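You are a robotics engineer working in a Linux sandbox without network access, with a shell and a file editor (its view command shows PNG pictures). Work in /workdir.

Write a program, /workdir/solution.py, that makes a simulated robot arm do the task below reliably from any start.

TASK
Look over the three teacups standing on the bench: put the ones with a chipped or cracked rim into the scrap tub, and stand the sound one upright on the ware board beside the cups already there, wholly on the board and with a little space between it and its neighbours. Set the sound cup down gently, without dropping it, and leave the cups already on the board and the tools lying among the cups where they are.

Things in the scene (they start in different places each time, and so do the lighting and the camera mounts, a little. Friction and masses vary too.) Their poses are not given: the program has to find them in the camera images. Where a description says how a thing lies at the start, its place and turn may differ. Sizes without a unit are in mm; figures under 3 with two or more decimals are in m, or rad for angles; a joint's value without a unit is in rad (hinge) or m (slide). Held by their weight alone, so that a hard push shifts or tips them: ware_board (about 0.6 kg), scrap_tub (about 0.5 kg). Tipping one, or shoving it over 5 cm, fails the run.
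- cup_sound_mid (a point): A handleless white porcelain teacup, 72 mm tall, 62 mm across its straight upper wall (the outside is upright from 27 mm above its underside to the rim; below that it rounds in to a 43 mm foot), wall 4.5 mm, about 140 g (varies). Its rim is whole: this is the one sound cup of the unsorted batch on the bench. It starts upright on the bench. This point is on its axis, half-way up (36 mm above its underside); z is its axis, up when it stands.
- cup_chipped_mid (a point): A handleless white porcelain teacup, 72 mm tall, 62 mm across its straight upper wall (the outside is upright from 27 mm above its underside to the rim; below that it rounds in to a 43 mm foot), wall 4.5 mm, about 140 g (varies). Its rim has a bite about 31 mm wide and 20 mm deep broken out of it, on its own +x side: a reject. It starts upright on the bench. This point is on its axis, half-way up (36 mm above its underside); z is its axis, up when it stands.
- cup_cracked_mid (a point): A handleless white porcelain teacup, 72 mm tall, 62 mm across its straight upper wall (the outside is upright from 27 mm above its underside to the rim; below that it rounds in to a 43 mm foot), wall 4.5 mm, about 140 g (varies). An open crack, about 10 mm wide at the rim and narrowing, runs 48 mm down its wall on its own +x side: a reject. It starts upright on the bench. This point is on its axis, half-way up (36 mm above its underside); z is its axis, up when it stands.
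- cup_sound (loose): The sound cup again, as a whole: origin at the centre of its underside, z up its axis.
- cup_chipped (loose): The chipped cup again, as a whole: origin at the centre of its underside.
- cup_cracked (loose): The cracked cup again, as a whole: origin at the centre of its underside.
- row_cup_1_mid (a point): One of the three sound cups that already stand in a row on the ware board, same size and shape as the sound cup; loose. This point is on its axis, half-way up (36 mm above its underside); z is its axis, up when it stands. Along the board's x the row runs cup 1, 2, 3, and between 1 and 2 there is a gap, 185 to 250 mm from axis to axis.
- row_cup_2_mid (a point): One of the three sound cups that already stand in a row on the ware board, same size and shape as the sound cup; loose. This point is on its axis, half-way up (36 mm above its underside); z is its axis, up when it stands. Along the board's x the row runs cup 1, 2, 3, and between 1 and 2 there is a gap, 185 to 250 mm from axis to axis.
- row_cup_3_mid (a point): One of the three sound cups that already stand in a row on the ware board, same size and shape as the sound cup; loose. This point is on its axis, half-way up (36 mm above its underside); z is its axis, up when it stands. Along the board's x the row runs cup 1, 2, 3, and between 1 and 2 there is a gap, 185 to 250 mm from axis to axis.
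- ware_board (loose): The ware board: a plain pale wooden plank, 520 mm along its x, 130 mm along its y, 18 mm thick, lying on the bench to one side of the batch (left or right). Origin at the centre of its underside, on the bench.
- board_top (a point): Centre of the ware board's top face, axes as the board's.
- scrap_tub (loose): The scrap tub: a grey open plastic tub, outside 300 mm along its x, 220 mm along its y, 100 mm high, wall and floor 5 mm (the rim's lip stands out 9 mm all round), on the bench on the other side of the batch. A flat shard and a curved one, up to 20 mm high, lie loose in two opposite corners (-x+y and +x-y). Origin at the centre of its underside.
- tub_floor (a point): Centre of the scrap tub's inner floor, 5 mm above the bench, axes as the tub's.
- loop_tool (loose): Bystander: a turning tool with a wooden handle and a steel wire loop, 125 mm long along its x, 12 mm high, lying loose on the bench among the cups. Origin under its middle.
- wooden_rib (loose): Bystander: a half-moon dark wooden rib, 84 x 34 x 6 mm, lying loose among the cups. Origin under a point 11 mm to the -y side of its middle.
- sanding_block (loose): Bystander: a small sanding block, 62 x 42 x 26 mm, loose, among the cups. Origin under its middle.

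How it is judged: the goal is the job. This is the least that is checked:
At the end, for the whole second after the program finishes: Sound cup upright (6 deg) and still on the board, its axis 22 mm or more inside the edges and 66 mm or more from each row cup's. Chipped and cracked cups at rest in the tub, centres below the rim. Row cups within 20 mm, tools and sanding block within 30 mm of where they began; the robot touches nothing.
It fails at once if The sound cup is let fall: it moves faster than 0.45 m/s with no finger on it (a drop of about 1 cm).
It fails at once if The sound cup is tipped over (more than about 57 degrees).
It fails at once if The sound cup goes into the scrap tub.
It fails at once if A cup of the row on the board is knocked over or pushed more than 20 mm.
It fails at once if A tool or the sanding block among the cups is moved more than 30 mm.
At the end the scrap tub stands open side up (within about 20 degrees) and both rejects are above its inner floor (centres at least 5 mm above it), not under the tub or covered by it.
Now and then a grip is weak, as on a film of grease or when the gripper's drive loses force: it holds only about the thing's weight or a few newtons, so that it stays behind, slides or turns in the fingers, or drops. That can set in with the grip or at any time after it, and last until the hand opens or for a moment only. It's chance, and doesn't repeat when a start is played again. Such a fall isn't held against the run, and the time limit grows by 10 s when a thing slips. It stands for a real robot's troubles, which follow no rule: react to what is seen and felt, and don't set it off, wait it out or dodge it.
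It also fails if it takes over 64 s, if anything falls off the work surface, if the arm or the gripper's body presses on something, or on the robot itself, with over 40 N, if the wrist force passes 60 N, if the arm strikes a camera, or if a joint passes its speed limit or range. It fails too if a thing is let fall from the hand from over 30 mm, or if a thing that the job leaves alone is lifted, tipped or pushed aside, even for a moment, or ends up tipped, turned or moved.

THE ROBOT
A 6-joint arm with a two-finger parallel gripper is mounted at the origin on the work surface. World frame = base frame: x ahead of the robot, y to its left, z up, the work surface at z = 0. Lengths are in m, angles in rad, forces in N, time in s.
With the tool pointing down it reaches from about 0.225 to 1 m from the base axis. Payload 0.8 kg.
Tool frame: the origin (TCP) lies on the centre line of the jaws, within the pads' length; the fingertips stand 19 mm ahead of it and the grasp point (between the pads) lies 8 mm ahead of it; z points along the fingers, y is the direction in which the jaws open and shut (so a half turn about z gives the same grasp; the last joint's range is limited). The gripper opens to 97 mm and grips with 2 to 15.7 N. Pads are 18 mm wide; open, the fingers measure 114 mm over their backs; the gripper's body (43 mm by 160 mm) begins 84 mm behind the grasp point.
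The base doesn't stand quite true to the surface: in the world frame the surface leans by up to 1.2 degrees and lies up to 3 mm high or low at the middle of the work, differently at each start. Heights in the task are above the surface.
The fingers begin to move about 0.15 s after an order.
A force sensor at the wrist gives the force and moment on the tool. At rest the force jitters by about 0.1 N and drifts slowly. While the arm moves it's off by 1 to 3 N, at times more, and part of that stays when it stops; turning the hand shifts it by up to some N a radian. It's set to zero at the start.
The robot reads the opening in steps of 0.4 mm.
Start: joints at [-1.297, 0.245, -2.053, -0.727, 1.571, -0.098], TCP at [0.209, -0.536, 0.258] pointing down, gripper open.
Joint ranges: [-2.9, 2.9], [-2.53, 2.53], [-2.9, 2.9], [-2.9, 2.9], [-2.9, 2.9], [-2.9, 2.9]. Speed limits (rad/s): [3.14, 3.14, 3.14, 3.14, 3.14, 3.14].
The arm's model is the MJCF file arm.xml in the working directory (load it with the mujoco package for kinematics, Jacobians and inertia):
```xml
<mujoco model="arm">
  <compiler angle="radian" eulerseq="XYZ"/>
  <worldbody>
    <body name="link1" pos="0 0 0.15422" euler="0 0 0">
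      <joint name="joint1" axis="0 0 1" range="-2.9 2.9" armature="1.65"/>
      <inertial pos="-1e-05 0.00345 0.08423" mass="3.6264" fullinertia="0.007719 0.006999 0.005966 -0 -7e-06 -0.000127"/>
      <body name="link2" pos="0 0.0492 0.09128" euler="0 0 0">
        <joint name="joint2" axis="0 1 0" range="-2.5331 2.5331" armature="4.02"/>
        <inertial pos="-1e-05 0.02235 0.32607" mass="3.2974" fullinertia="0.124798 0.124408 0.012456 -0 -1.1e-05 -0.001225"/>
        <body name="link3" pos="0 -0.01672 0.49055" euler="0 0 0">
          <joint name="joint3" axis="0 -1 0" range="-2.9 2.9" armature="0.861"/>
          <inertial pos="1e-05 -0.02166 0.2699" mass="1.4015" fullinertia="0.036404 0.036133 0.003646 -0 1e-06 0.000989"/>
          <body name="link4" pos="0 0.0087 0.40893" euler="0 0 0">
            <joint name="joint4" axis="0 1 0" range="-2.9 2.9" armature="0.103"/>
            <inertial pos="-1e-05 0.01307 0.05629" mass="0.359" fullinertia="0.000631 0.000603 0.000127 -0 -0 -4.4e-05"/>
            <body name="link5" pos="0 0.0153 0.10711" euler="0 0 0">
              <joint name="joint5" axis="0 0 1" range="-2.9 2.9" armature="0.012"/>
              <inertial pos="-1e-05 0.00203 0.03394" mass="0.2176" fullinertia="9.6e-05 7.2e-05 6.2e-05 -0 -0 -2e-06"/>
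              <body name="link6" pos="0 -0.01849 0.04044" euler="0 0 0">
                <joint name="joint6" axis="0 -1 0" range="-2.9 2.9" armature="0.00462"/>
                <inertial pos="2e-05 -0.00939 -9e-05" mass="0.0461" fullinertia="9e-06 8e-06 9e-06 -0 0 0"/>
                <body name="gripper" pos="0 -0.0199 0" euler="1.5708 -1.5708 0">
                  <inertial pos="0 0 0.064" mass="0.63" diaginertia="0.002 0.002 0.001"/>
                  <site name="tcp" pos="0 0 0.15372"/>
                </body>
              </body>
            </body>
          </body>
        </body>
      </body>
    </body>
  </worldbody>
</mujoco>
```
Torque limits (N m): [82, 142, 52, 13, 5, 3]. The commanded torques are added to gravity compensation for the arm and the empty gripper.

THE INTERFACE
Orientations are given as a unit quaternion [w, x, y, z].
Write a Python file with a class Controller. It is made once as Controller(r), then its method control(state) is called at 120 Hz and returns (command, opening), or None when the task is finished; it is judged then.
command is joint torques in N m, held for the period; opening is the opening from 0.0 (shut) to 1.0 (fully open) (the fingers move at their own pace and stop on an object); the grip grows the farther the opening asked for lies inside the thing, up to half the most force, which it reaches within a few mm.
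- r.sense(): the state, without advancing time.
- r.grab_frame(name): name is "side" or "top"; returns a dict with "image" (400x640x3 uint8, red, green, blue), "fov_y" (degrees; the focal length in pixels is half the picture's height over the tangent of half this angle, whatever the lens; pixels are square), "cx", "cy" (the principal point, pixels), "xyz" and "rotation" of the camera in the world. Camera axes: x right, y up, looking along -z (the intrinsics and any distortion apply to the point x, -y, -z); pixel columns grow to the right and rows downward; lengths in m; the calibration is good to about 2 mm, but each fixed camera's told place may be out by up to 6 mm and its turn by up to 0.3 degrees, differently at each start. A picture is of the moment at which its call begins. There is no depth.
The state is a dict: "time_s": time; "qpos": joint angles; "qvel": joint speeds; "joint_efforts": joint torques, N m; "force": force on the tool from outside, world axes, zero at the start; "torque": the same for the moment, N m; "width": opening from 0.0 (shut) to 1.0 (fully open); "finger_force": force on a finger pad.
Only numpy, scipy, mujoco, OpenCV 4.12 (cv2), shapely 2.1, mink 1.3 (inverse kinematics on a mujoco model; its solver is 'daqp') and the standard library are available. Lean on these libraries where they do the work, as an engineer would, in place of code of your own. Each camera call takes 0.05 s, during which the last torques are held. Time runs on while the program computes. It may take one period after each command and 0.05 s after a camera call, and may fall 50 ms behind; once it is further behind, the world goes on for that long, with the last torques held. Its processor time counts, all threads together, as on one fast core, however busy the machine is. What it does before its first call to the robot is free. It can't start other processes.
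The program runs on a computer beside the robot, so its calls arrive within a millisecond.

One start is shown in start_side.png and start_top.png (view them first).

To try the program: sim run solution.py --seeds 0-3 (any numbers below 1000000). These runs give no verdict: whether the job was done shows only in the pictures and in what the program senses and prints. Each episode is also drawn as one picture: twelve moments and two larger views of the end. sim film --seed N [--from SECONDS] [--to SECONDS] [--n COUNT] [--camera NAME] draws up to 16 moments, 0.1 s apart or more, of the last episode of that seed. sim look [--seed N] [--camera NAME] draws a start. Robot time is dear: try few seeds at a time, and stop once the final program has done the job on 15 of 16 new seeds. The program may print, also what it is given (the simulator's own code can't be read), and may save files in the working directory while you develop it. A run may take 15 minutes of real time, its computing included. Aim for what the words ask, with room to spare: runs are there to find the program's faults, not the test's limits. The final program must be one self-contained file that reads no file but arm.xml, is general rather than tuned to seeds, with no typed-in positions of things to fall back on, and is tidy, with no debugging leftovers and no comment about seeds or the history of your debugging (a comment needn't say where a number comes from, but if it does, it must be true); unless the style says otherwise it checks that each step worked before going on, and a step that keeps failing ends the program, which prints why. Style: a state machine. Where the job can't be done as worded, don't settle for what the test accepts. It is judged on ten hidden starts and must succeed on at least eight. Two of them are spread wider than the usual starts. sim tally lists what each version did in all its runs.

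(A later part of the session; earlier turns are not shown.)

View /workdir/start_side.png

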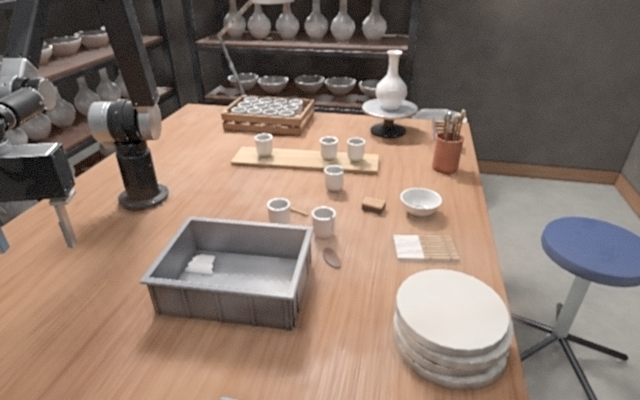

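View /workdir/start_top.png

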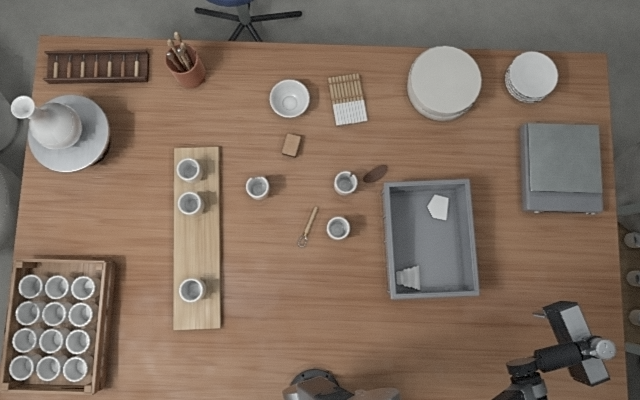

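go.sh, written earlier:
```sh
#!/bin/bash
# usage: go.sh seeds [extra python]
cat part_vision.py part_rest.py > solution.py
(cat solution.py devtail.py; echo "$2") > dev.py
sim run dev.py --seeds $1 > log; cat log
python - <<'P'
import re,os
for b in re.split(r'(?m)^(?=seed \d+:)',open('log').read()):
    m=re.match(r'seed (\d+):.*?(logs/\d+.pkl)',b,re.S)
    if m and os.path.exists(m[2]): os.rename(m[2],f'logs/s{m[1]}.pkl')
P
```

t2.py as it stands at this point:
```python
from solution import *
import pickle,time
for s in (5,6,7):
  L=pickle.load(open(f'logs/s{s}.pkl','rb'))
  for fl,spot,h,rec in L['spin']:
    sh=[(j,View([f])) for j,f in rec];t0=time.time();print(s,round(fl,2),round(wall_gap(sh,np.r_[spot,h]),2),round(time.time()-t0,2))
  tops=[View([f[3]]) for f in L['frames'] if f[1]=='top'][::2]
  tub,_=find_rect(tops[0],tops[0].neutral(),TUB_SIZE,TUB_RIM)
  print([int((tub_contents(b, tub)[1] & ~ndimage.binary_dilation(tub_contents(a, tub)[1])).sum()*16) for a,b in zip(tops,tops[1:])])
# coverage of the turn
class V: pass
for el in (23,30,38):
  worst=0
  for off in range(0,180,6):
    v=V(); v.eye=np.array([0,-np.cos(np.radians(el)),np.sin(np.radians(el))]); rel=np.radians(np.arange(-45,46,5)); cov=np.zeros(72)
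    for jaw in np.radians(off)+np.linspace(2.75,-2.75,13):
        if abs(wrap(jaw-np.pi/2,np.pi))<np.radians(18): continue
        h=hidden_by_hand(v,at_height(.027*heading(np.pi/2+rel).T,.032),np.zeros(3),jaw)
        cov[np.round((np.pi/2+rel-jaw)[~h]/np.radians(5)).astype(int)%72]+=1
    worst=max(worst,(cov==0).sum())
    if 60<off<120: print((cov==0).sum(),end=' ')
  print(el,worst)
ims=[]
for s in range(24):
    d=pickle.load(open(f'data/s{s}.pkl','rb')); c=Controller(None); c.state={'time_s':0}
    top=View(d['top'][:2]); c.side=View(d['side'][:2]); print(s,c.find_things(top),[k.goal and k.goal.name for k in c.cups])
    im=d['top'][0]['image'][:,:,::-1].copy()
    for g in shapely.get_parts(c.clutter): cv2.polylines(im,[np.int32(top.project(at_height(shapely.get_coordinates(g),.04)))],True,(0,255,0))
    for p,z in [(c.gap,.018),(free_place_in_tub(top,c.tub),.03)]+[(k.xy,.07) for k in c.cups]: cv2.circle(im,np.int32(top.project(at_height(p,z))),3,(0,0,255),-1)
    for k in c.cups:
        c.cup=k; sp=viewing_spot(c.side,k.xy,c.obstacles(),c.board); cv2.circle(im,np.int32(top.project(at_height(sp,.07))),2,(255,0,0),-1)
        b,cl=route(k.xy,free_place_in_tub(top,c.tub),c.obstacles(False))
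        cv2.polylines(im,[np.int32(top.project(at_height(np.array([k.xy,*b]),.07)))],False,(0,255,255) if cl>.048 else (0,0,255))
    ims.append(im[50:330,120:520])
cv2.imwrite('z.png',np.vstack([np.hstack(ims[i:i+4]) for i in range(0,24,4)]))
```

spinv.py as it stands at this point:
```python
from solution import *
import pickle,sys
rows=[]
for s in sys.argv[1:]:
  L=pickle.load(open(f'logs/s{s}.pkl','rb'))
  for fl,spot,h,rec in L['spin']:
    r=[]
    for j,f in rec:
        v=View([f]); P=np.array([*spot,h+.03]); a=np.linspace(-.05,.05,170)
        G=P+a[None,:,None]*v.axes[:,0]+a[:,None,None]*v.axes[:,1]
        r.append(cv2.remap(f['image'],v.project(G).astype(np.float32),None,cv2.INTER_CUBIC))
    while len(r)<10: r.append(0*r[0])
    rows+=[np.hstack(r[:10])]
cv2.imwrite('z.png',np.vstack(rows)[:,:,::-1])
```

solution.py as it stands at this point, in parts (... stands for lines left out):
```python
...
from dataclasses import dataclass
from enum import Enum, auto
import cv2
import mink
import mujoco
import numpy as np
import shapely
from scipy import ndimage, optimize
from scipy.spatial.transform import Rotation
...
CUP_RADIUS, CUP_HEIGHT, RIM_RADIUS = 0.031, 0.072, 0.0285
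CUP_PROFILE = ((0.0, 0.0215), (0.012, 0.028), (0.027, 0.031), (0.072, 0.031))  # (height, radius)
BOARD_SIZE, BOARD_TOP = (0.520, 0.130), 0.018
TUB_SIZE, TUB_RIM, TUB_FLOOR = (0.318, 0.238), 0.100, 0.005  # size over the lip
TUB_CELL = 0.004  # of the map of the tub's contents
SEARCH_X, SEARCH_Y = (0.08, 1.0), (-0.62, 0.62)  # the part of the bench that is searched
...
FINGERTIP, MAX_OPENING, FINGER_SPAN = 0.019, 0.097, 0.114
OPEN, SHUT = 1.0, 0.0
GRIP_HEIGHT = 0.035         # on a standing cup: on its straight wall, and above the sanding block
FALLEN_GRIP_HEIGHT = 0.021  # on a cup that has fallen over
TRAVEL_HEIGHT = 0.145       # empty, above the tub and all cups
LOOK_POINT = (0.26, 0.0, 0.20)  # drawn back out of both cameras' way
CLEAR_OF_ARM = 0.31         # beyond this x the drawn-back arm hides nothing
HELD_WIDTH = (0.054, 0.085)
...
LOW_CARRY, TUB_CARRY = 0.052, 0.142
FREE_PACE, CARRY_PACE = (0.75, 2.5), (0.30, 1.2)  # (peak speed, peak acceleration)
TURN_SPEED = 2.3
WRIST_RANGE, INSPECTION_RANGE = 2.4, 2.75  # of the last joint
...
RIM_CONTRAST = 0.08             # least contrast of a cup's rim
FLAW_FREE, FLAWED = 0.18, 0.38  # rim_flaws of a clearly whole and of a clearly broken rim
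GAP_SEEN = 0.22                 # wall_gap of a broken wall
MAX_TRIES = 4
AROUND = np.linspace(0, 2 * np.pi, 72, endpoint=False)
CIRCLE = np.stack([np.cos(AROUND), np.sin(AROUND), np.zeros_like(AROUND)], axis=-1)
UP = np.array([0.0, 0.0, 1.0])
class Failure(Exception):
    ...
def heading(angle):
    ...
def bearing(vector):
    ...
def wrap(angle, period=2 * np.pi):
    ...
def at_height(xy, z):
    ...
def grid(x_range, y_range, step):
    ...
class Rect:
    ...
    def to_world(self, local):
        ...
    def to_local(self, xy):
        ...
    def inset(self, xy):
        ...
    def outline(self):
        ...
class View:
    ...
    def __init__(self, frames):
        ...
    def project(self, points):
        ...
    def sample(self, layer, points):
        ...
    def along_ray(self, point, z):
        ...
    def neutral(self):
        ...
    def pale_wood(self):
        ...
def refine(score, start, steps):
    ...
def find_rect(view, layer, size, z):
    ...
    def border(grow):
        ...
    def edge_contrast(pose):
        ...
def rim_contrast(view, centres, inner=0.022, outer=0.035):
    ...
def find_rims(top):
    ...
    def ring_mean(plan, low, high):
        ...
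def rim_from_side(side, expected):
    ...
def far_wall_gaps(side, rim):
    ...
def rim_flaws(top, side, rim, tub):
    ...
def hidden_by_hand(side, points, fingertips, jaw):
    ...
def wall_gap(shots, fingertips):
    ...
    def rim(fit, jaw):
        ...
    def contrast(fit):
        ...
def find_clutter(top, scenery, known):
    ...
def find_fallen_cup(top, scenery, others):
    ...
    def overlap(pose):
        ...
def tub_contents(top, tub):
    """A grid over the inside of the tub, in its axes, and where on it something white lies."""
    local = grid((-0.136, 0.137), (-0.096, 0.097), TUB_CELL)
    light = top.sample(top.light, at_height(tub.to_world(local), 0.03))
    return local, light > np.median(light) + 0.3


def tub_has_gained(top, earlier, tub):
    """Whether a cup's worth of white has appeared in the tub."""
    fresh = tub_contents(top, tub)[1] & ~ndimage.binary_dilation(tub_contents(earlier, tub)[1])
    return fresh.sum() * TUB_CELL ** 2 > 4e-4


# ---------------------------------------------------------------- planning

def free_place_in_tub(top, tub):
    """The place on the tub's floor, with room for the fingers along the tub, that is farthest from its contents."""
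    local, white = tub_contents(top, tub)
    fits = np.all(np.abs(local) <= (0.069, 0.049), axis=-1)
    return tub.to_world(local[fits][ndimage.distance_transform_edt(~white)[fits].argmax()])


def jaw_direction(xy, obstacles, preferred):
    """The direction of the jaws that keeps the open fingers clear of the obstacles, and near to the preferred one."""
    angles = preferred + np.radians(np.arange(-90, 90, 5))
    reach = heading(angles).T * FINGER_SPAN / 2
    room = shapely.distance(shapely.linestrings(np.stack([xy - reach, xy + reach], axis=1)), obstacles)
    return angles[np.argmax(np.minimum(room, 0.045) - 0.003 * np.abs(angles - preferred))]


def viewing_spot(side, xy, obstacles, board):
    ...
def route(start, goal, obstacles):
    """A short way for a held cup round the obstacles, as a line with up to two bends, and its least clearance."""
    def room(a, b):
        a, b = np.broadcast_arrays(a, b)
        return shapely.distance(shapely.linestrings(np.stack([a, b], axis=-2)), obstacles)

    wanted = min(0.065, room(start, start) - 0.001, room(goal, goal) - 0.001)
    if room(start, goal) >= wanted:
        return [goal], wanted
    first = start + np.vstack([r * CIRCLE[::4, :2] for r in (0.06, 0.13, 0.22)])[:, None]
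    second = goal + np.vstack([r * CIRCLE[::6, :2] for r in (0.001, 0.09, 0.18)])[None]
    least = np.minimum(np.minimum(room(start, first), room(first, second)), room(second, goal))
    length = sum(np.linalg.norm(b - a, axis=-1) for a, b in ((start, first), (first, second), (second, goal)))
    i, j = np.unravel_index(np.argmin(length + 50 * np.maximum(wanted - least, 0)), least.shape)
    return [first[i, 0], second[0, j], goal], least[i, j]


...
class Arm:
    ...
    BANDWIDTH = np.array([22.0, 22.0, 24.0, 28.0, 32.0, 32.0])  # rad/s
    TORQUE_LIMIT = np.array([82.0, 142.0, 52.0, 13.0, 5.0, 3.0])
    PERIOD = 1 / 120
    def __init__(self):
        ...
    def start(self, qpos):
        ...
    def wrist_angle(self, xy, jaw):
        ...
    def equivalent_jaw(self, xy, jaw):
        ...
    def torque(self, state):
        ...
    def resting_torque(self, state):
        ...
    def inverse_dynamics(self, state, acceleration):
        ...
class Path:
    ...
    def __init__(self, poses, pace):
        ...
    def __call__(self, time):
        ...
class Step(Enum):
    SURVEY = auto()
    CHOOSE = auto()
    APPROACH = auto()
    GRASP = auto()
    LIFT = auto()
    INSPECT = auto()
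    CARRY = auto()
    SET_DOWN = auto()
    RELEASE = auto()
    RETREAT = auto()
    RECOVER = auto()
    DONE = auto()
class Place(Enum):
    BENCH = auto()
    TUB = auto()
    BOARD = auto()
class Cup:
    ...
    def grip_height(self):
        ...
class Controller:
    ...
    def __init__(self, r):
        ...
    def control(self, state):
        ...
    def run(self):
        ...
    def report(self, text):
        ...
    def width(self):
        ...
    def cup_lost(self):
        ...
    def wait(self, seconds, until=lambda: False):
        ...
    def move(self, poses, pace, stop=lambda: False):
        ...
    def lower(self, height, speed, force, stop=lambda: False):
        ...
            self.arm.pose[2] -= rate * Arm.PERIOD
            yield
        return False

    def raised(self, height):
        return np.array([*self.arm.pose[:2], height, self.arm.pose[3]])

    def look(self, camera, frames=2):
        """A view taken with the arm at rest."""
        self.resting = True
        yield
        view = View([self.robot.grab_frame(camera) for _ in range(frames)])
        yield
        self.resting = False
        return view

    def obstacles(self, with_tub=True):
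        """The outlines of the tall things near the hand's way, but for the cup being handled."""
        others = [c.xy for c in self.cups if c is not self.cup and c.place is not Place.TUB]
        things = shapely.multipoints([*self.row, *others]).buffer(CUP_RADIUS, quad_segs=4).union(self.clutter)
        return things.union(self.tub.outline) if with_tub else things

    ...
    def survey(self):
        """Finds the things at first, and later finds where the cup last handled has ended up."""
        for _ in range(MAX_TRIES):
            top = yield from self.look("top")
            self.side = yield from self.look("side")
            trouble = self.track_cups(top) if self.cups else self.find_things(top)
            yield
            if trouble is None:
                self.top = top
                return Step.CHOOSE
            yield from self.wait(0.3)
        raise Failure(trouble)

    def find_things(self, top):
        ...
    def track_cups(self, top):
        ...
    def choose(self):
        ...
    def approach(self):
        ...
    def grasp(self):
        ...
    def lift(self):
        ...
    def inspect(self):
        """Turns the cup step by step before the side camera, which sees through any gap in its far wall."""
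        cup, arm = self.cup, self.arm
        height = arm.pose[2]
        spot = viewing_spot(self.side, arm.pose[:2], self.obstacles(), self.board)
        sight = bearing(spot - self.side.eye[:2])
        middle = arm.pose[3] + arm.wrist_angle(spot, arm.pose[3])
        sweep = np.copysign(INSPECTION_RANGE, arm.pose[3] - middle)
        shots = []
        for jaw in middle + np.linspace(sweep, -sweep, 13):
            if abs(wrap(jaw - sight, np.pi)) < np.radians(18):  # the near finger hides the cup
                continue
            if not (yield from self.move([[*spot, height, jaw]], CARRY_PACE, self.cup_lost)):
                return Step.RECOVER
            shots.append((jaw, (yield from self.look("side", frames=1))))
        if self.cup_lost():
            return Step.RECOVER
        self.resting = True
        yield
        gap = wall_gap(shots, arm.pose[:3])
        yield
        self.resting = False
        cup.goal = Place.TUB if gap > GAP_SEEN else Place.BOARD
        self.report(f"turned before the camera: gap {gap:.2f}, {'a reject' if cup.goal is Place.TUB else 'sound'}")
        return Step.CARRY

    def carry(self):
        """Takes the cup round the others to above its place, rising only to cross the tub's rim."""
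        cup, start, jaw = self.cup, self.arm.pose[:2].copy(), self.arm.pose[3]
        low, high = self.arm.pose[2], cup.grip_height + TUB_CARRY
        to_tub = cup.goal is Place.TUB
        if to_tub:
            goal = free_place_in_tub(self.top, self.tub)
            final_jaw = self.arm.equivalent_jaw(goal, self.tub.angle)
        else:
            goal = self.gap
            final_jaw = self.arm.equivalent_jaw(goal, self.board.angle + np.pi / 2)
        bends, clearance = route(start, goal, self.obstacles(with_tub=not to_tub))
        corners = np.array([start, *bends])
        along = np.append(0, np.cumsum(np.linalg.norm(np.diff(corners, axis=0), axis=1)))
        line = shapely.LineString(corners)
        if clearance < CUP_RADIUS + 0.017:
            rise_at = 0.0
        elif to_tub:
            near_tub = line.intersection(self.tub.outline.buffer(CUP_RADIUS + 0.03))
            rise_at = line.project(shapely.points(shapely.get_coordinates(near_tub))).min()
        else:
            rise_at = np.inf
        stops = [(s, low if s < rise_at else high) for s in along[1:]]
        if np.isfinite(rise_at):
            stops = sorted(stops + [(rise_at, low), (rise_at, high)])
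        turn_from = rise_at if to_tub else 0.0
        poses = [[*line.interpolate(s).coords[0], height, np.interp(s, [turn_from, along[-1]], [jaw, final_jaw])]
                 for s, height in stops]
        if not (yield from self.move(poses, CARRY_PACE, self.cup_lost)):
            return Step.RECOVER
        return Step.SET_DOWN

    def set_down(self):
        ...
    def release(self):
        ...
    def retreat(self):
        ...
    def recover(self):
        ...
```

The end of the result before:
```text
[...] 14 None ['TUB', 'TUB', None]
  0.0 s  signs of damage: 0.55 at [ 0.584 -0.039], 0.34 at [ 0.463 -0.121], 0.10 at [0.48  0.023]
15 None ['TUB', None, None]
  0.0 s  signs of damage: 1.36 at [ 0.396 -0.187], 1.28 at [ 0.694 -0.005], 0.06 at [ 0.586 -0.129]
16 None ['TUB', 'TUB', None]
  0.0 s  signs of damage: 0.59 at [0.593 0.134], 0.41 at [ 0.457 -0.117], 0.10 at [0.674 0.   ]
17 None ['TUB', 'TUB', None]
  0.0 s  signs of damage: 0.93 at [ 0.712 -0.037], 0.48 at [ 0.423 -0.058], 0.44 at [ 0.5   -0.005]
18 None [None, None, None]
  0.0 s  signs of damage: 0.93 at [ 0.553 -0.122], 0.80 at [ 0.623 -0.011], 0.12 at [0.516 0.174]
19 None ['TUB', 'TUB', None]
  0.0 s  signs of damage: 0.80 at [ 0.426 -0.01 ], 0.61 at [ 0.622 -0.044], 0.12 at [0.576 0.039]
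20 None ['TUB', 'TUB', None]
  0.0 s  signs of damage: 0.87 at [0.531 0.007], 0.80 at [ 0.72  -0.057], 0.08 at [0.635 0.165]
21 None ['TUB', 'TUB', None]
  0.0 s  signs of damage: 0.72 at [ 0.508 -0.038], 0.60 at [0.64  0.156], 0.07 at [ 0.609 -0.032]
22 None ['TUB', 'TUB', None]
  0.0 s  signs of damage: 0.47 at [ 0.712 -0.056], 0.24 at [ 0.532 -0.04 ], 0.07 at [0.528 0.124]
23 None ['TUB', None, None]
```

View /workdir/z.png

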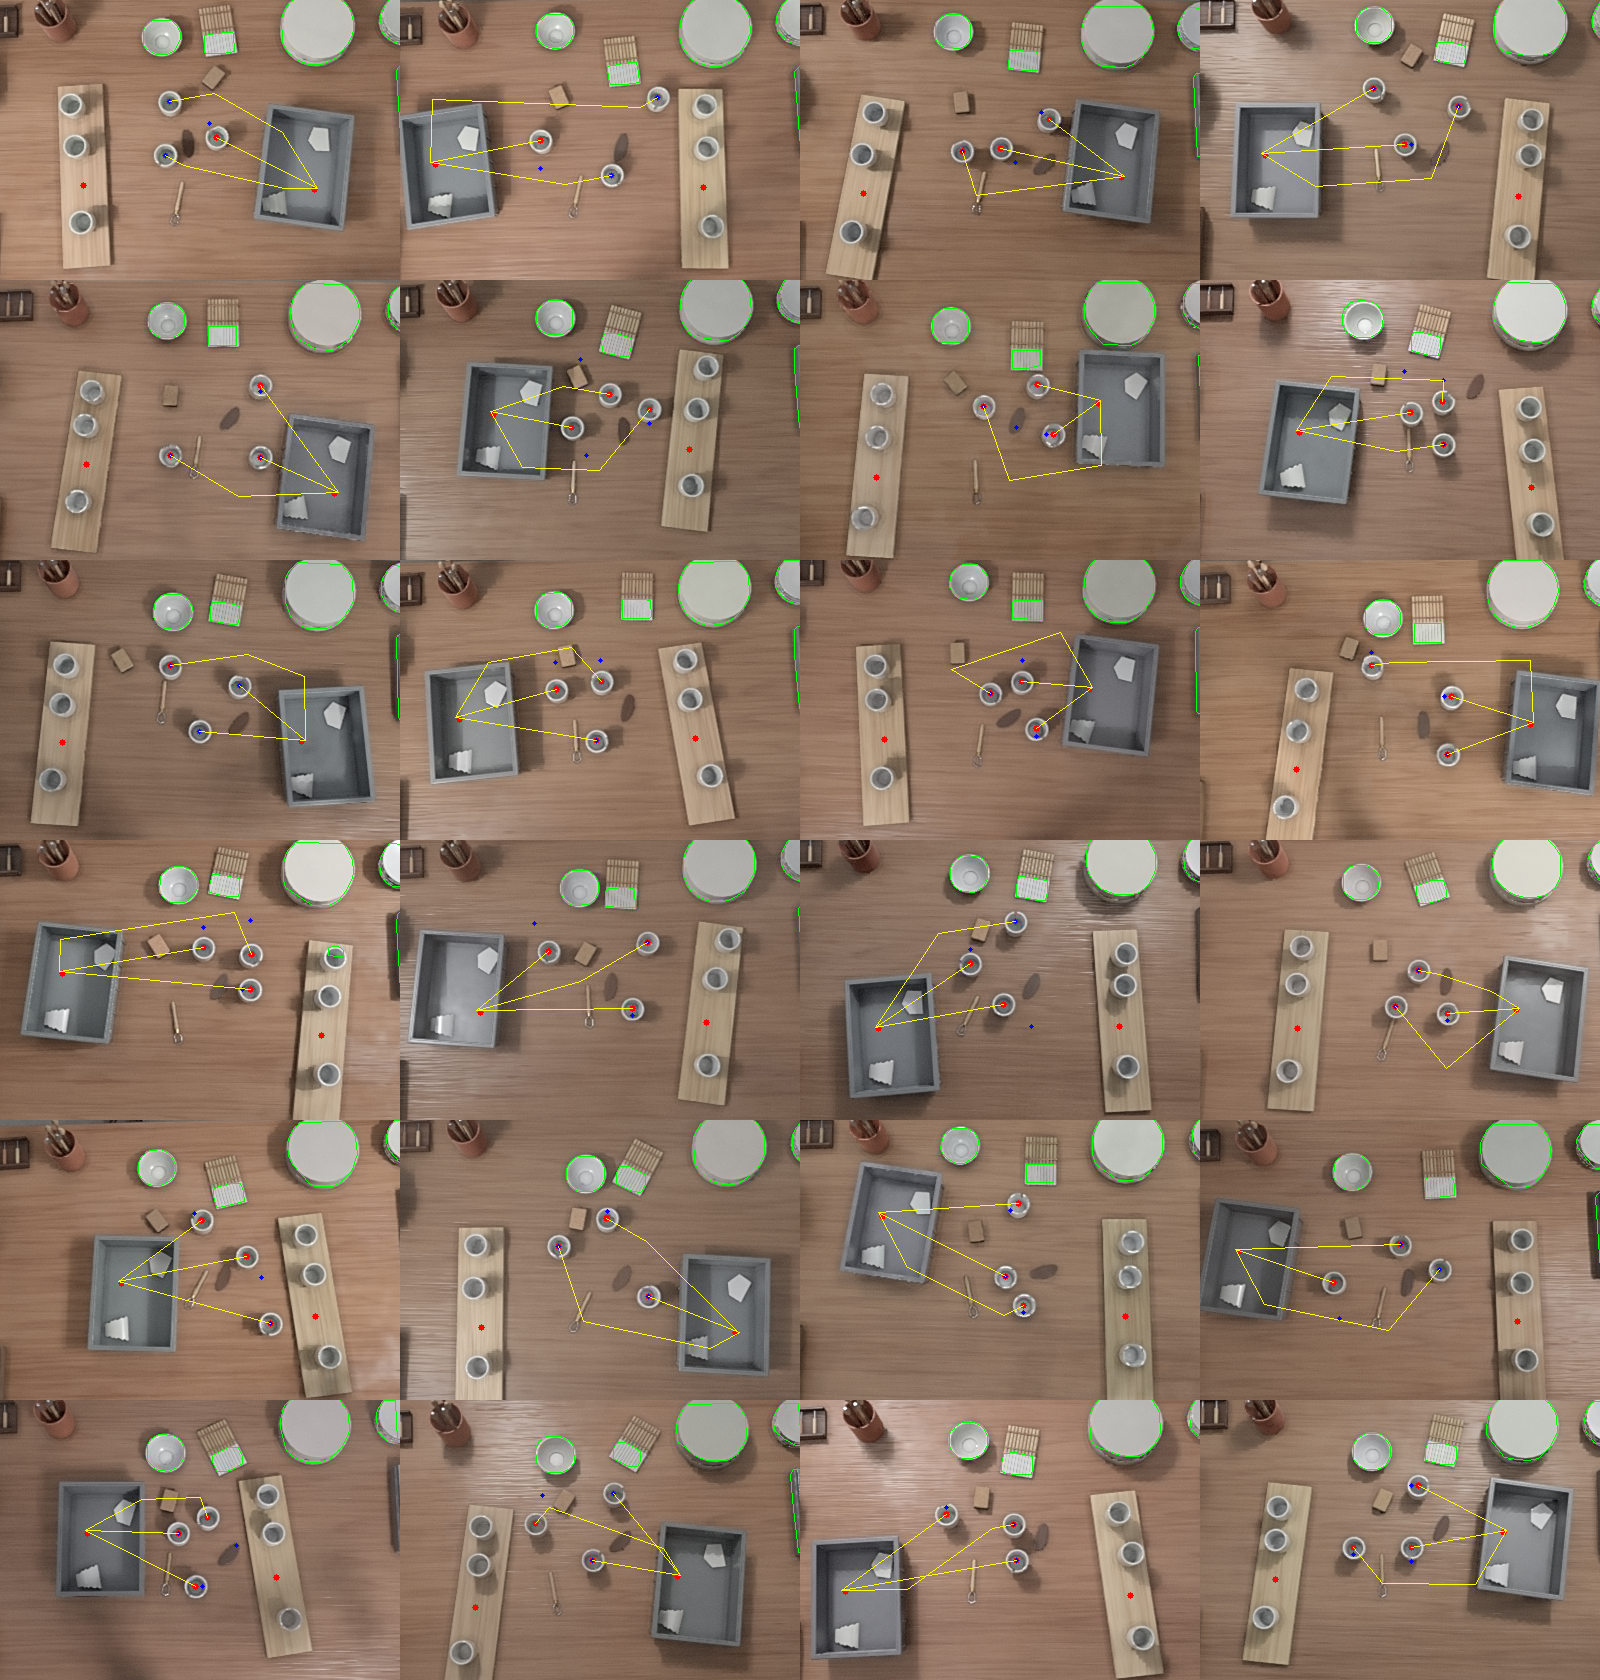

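```bash
cd /workdir; python - <<'E'
s=open('part_rest.py').read()
s=s.replace("    return local, light > np.median(light) + 0.3\n","    return local, ndimage.white_tophat(light, size=19) > 0.3\n")
a=s.index("def free_place_in_tub"); b=s.index("def jaw_direction")
s=s[:a]+'''def free_place_in_tub(top, tub, taken):
    """A place on the tub's floor clear of its contents, by preference in one of the corners without a shard."""
    local, white = tub_contents(top, tub)
    for xy in taken:
        white |= np.linalg.norm(local - tub.to_local(xy), axis=-1) < CUP_RADIUS
    limit = np.array([0.069, 0.045])  # leaves room for the open fingers along the tub
    room = np.minimum(ndimage.distance_transform_edt(~white, sampling=TUB_CELL), 0.07)
    from_corner = np.minimum(np.linalg.norm(local - limit, axis=-1), np.linalg.norm(local + limit, axis=-1))
    fits = np.all(np.abs(local) <= limit, axis=-1)
    return tub.to_world(local[fits][np.argmax((room - 0.2 * from_corner)[fits])])


'''+s[b:]
a=s.index("    first = start + np.vstack"); b=s.index("# ------",a)
s=s[:a]+'''    near = obstacles.intersection(shapely.LineString([start, goal]).buffer(0.16))
    rings = [shapely.segmentize(near.buffer(margin).simplify(0.008), 0.09) for margin in (0.078, 0.115)]
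    bends = np.vstack([start, goal, shapely.get_coordinates(rings)])
    firsts, seconds = (bends[room(end, bends) >= min(wanted, CUP_RADIUS)] for end in (start, goal))
    first, second = firsts[:, None], seconds[None]
    least = np.minimum(np.minimum(room(start, first), room(first, second)), room(second, goal))
    legs = [np.linalg.norm(b - a, axis=-1) for a, b in ((start, first), (first, second), (second, goal))]
    cost = sum(leg + 0.08 * (leg > 0) for leg in legs) + 50 * np.maximum(wanted - least, 0)
    i, j = np.unravel_index(cost.argmin(), cost.shape)
    return shapely.remove_repeated_points(shapely.LineString([start, firsts[i], seconds[j], goal])), least[i, j]


'''+s[b:]
s=s.replace("        return [goal], wanted","        return shapely.LineString([start, goal]), wanted")
s=s.replace("goal = free_place_in_tub(self.top, self.tub)","goal = free_place_in_tub(self.top, self.tub, [c.xy for c in self.cups if c.place is Place.TUB])")
s=s.replace('''        bends, clearance = route(start, goal, self.obstacles(with_tub=not to_tub))
        corners = np.array([start, *bends])
        along = np.append(0, np.cumsum(np.linalg.norm(np.diff(corners, axis=0), axis=1)))
        line = shapely.LineString(corners)
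''','''        line, clearance = yield from self.at_rest(lambda: route(start, goal, self.obstacles(with_tub=not to_tub)))
        along = line.project(shapely.points(line.coords))
''')
a=s.index("    def look(self"); b=s.index("    def obstacles")
s=s[:a]+'''    def at_rest(self, work):
        """Does slow work while the arm rests, since the last torques are held meanwhile."""
        self.resting = True
        yield
        result = work()
        yield
        self.resting = False
        return result

    def look(self, camera, frames=2):
        return (yield from self.at_rest(lambda: View([self.robot.grab_frame(camera) for _ in range(frames)])))

'''+s[b:]
s=s.replace('''        self.resting = True
        yield
        gap = wall_gap(shots, arm.pose[:3])
        yield
        self.resting = False
''','''        gap = yield from self.at_rest(lambda: wall_gap(shots, arm.pose[:3]))
''')
s=s.replace('''            trouble = self.track_cups(top) if self.cups else self.find_things(top)
            yield
''','''            trouble = yield from self.at_rest(lambda: self.track_cups(top) if self.cups else self.find_things(top))
''')
open('part_rest.py','w').write(s)
t=open('t2.py').read()
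t=t.replace("free_place_in_tub(top,c.tub)","free_place_in_tub(top,c.tub,[])").replace("np.array([k.xy,*b])","np.array(b.coords)").replace("b,cl=route(","t0=time.time();b,cl=route(").replace("        cv2.polylines(im,[np.int32(top.project(at_height(np.array(b","        TT.append(time.time()-t0);cv2.polylines(im,[np.int32(top.project(at_height(np.array(b").replace("ims=[]","ims=[];TT=[]").replace("print(s,c.find_things(top),[k.goal and k.goal.name for k in c.cups])","c.report=lambda t:0;c.find_things(top)")
t=t.replace("    ims.append(im","    p1=free_place_in_tub(top,c.tub,[]);cv2.circle(im,np.int32(top.project(at_height(free_place_in_tub(top,c.tub,[p1]),.03))),3,(255,0,255),-1)\n    lo,w=tub_contents(top,c.tub);uv=np.int32(top.project(at_height(c.tub.to_world(lo[w]),.03)));im[uv[:,1],uv[:,0]]=(0,255,0)\n    ims.append(im")
open('t2.py','w').write(t+"print(max(TT))\n")
E
cat part_vision.py part_rest.py > solution.py; python t2.py
```

View /workdir/z.png

```text
5 0.62 0.53 0.04
5 0.47 0.55 0.06
5 0.14 0.06 0.04
[4688, 8640, 112]
6 0.54 0.53 0.04
6 0.4 0.73 0.04
6 0.21 0.07 0.04
[2592, 2640, 112]
7 0.78 0.63 0.05
7 0.7 0.53 0.04
7 0.09 0.06 0.04
[6064, 12064, 16]
0 0 0 0 0 0 0 0 0 23 1
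0 0 0 0 0 0 0 0 0 30 1
0 0 0 0 0 0 0 0 0 38 1
0.010605812072753906
```

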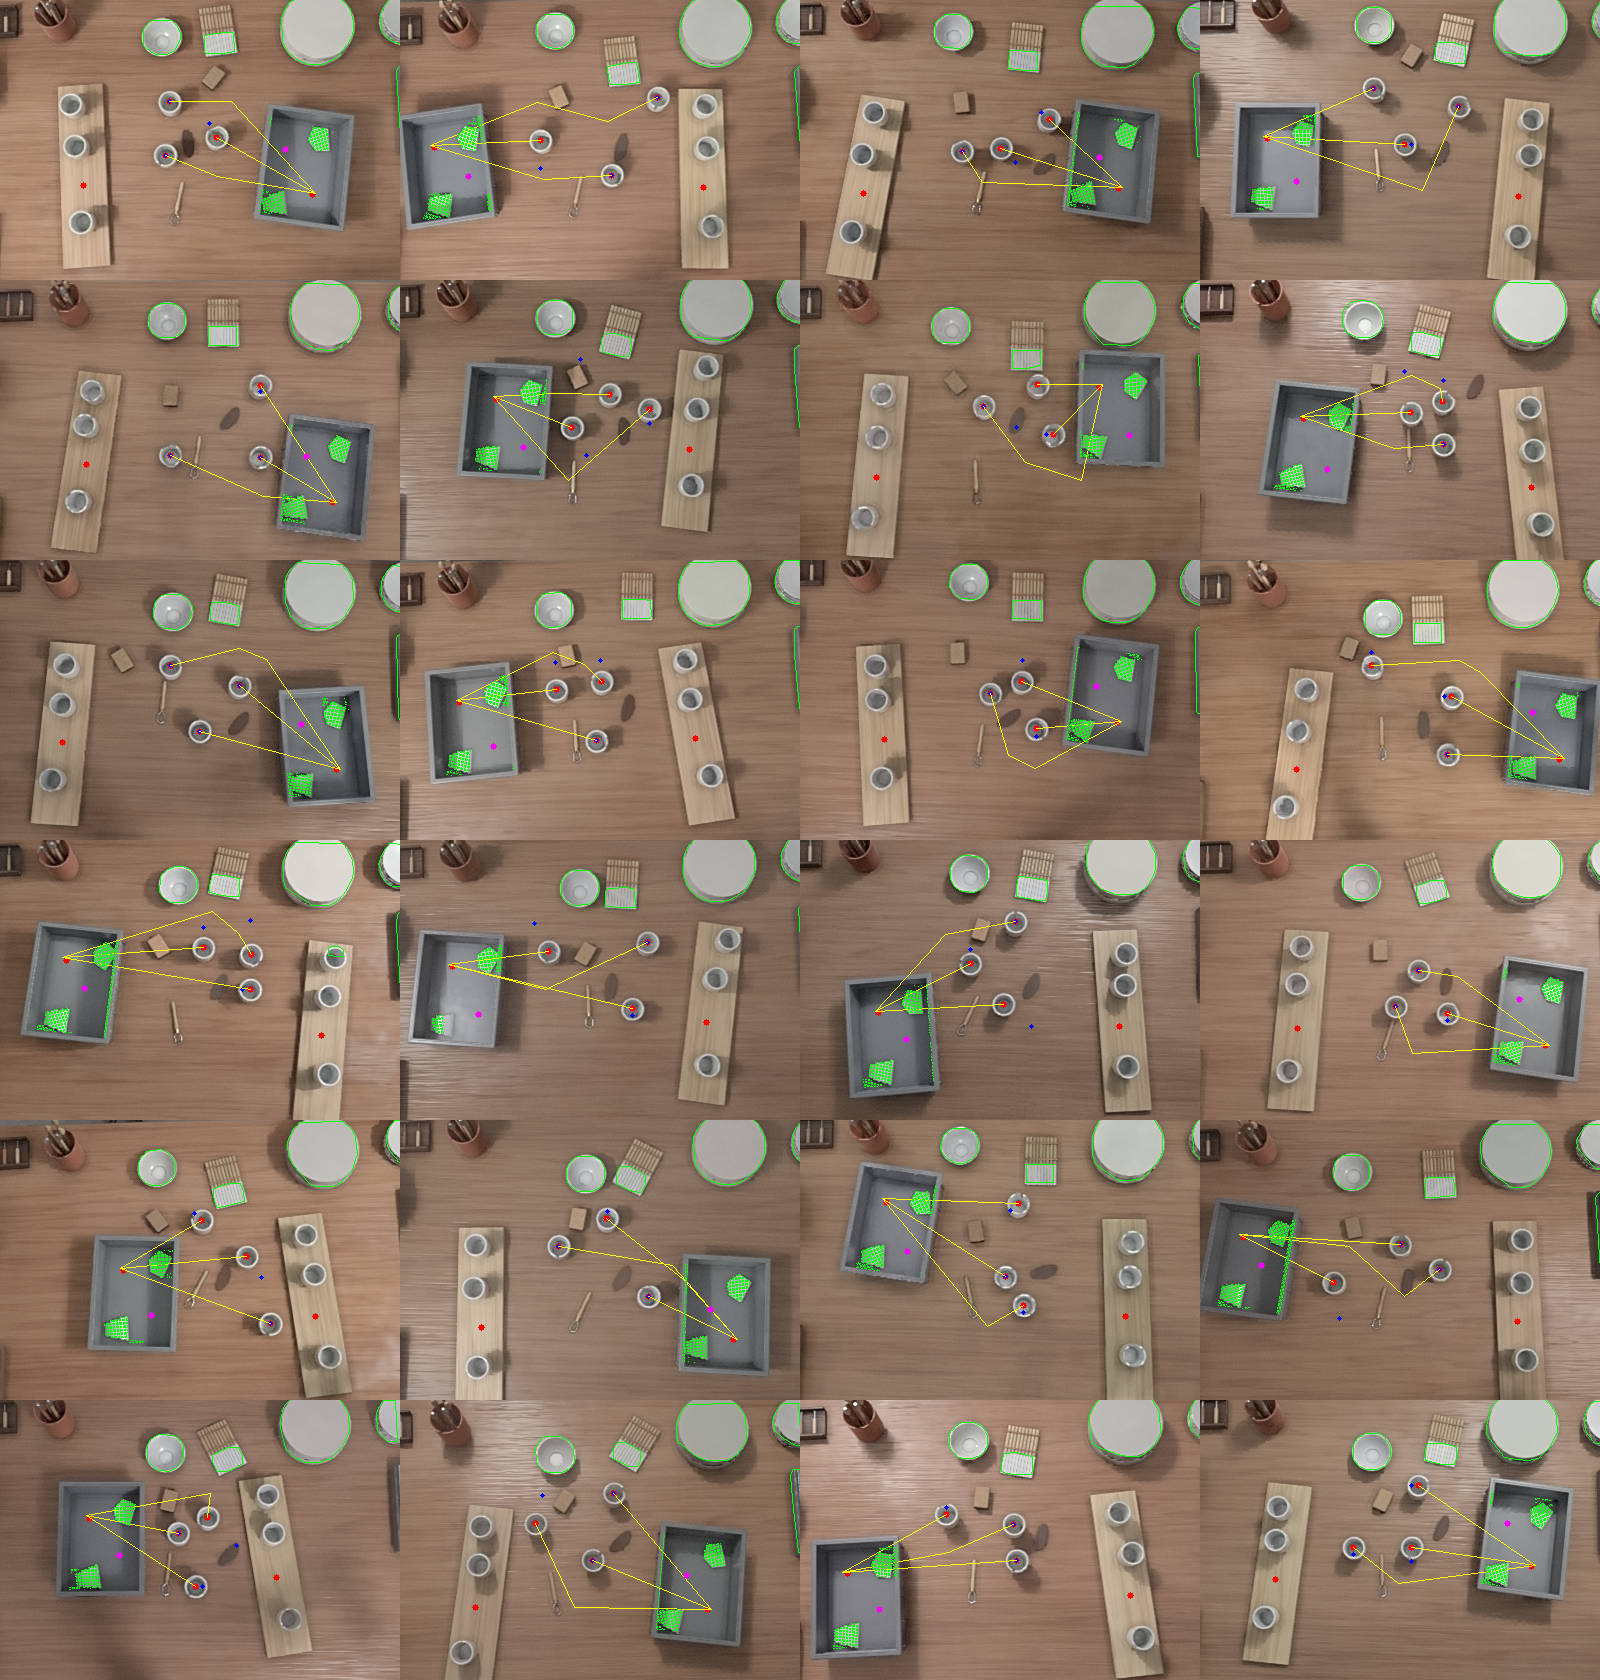

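```bash
cd /workdir; python - <<'E'
s=open('part_rest.py').read()
s=s.replace("TUB_CELL ** 2 > 4e-4","TUB_CELL ** 2 > 8e-4")
s=s.replace("    bends = np.vstack([start, goal, shapely.get_coordinates(rings)])\n","    bends = shapely.get_coordinates(rings)\n    bends = np.vstack([start, goal, bends[np.linalg.norm(bends, axis=1) > CLEAR_OF_ARM]])\n")
open('part_rest.py','w').write(s)
E
cat > ends.py <<'E'
import sys,pickle,numpy as np,cv2
ims=[]
for s in sys.argv[1:]:
    L=pickle.load(open(f'logs/s{s}.pkl','rb')); f=[x[3] for x in L['frames'] if x[1]=='top']; g=[x[3] for x in L['frames'] if x[1]=='side']
    im=np.hstack([cv2.resize(i,None,fx=1.4,fy=1.4,interpolation=cv2.INTER_CUBIC) for i in (f[0]['image'][90:340,130:510],f[-1]['image'][90:340,130:510],g[-1]['image'][100:350,110:420])])[:,:,::-1].copy()
    cv2.putText(im,s,(5,25),0,.9,(0,255,255),2); ims.append(im)
cv2.imwrite('z.png',np.vstack(ims))
E
./go.sh 4,18,11,23; python ends.py 4 18 11 23
```

View /workdir/z.png

```text
seed 4: ran (37.33 s, 0.32 s of it while the program computed)
  peaks (forces smoothed over 0.04 s; joint_speed as a share of its limit): {'wrist_N': 4.63, 'joint_speed': 0.77}
  printed:
    logs/1799222430473352627.pkl
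      0.2 s  signs of damage: 0.53 at [ 0.675 -0.165], 0.53 at [ 0.47  -0.163], 0.48 at [0.471 0.088]
      9.2 s  turned before the camera: gap 0.06, sound
     13.6 s  set down: touch=True at +0.9 mm
     22.4 s  set down: touch=True at +2.3 mm
     33.3 s  set down: touch=True at +2.3 mm
     36.0 s  done: both rejects are in the tub and the sound cup stands on the board
seed 18: ran (42.78 s, 0.43 s of it while the program computed)
  peaks (forces smoothed over 0.04 s; joint_speed as a share of its limit): {'wrist_N': 4.17, 'joint_speed': 0.77}
  printed:
    logs/1799222430404172606.pkl
      0.2 s  signs of damage: 0.92 at [ 0.712 -0.037], 0.49 at [ 0.422 -0.058], 0.44 at [ 0.5   -0.005]
     10.1 s  turned before the camera: gap 0.55, a reject
     14.2 s  set down: touch=True at +1.8 mm
     25.8 s  turned before the camera: gap 0.69, a reject
     30.1 s  set down: touch=True at +3.8 mm
     39.5 s  set down: touch=True at -3.0 mm
     41.4 s  done: both rejects are in the tub and the sound cup stands on the board
seed 11: ran (46.51 s, 0.41 s of it while the program computed)
  peaks (forces smoothed over 0.04 s; joint_speed as a share of its limit): {'wrist_N': 5.72, 'joint_speed': 0.77}
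  printed:
    logs/1799222430359337326.pkl
      0.2 s  signs of damage: 0.83 at [0.664 0.088], 0.79 at [ 0.41  -0.122], 0.20 at [ 0.572 -0.137]
     11.0 s  turned before the camera: gap 0.65, a reject
     16.6 s  set down: touch=True at +1.8 mm
     29.5 s  turned before the camera: gap 0.61, a reject
     33.4 s  set down: touch=True at +5.3 mm
     43.3 s  set down: touch=True at -4.5 mm
     45.1 s  done: both rejects are in the tub and the sound cup stands on the board
seed 23: ran (36.05 s, 0.26 s of it while the program computed)
  peaks (forces smoothed over 0.04 s; joint_speed as a share of its limit): {'wrist_N': 5.1, 'joint_speed': 0.77}
  printed:
    logs/1799222430330770699.pkl
      0.2 s  signs of damage: 0.47 at [ 0.712 -0.056], 0.24 at [ 0.532 -0.04 ], 0.07 at [0.528 0.124]
      8.5 s  set down: touch=True at +1.8 mm
     20.7 s  turned before the camera: gap 0.46, a reject
     24.4 s  set down: touch=True at +3.8 mm
     32.8 s  set down: touch=True at -3.2 mm
     34.8 s  done: both rejects are in the tub and the sound cup stands on the board
seed 4 drawn, picture: /workdir/pics/film_33_4.png
seed 11 drawn, picture: /workdir/pics/film_33_11.png
seed 18 drawn, picture: /workdir/pics/film_33_18.png
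seed 23 drawn, picture: /workdir/pics/film_33_23.png
4 run
```

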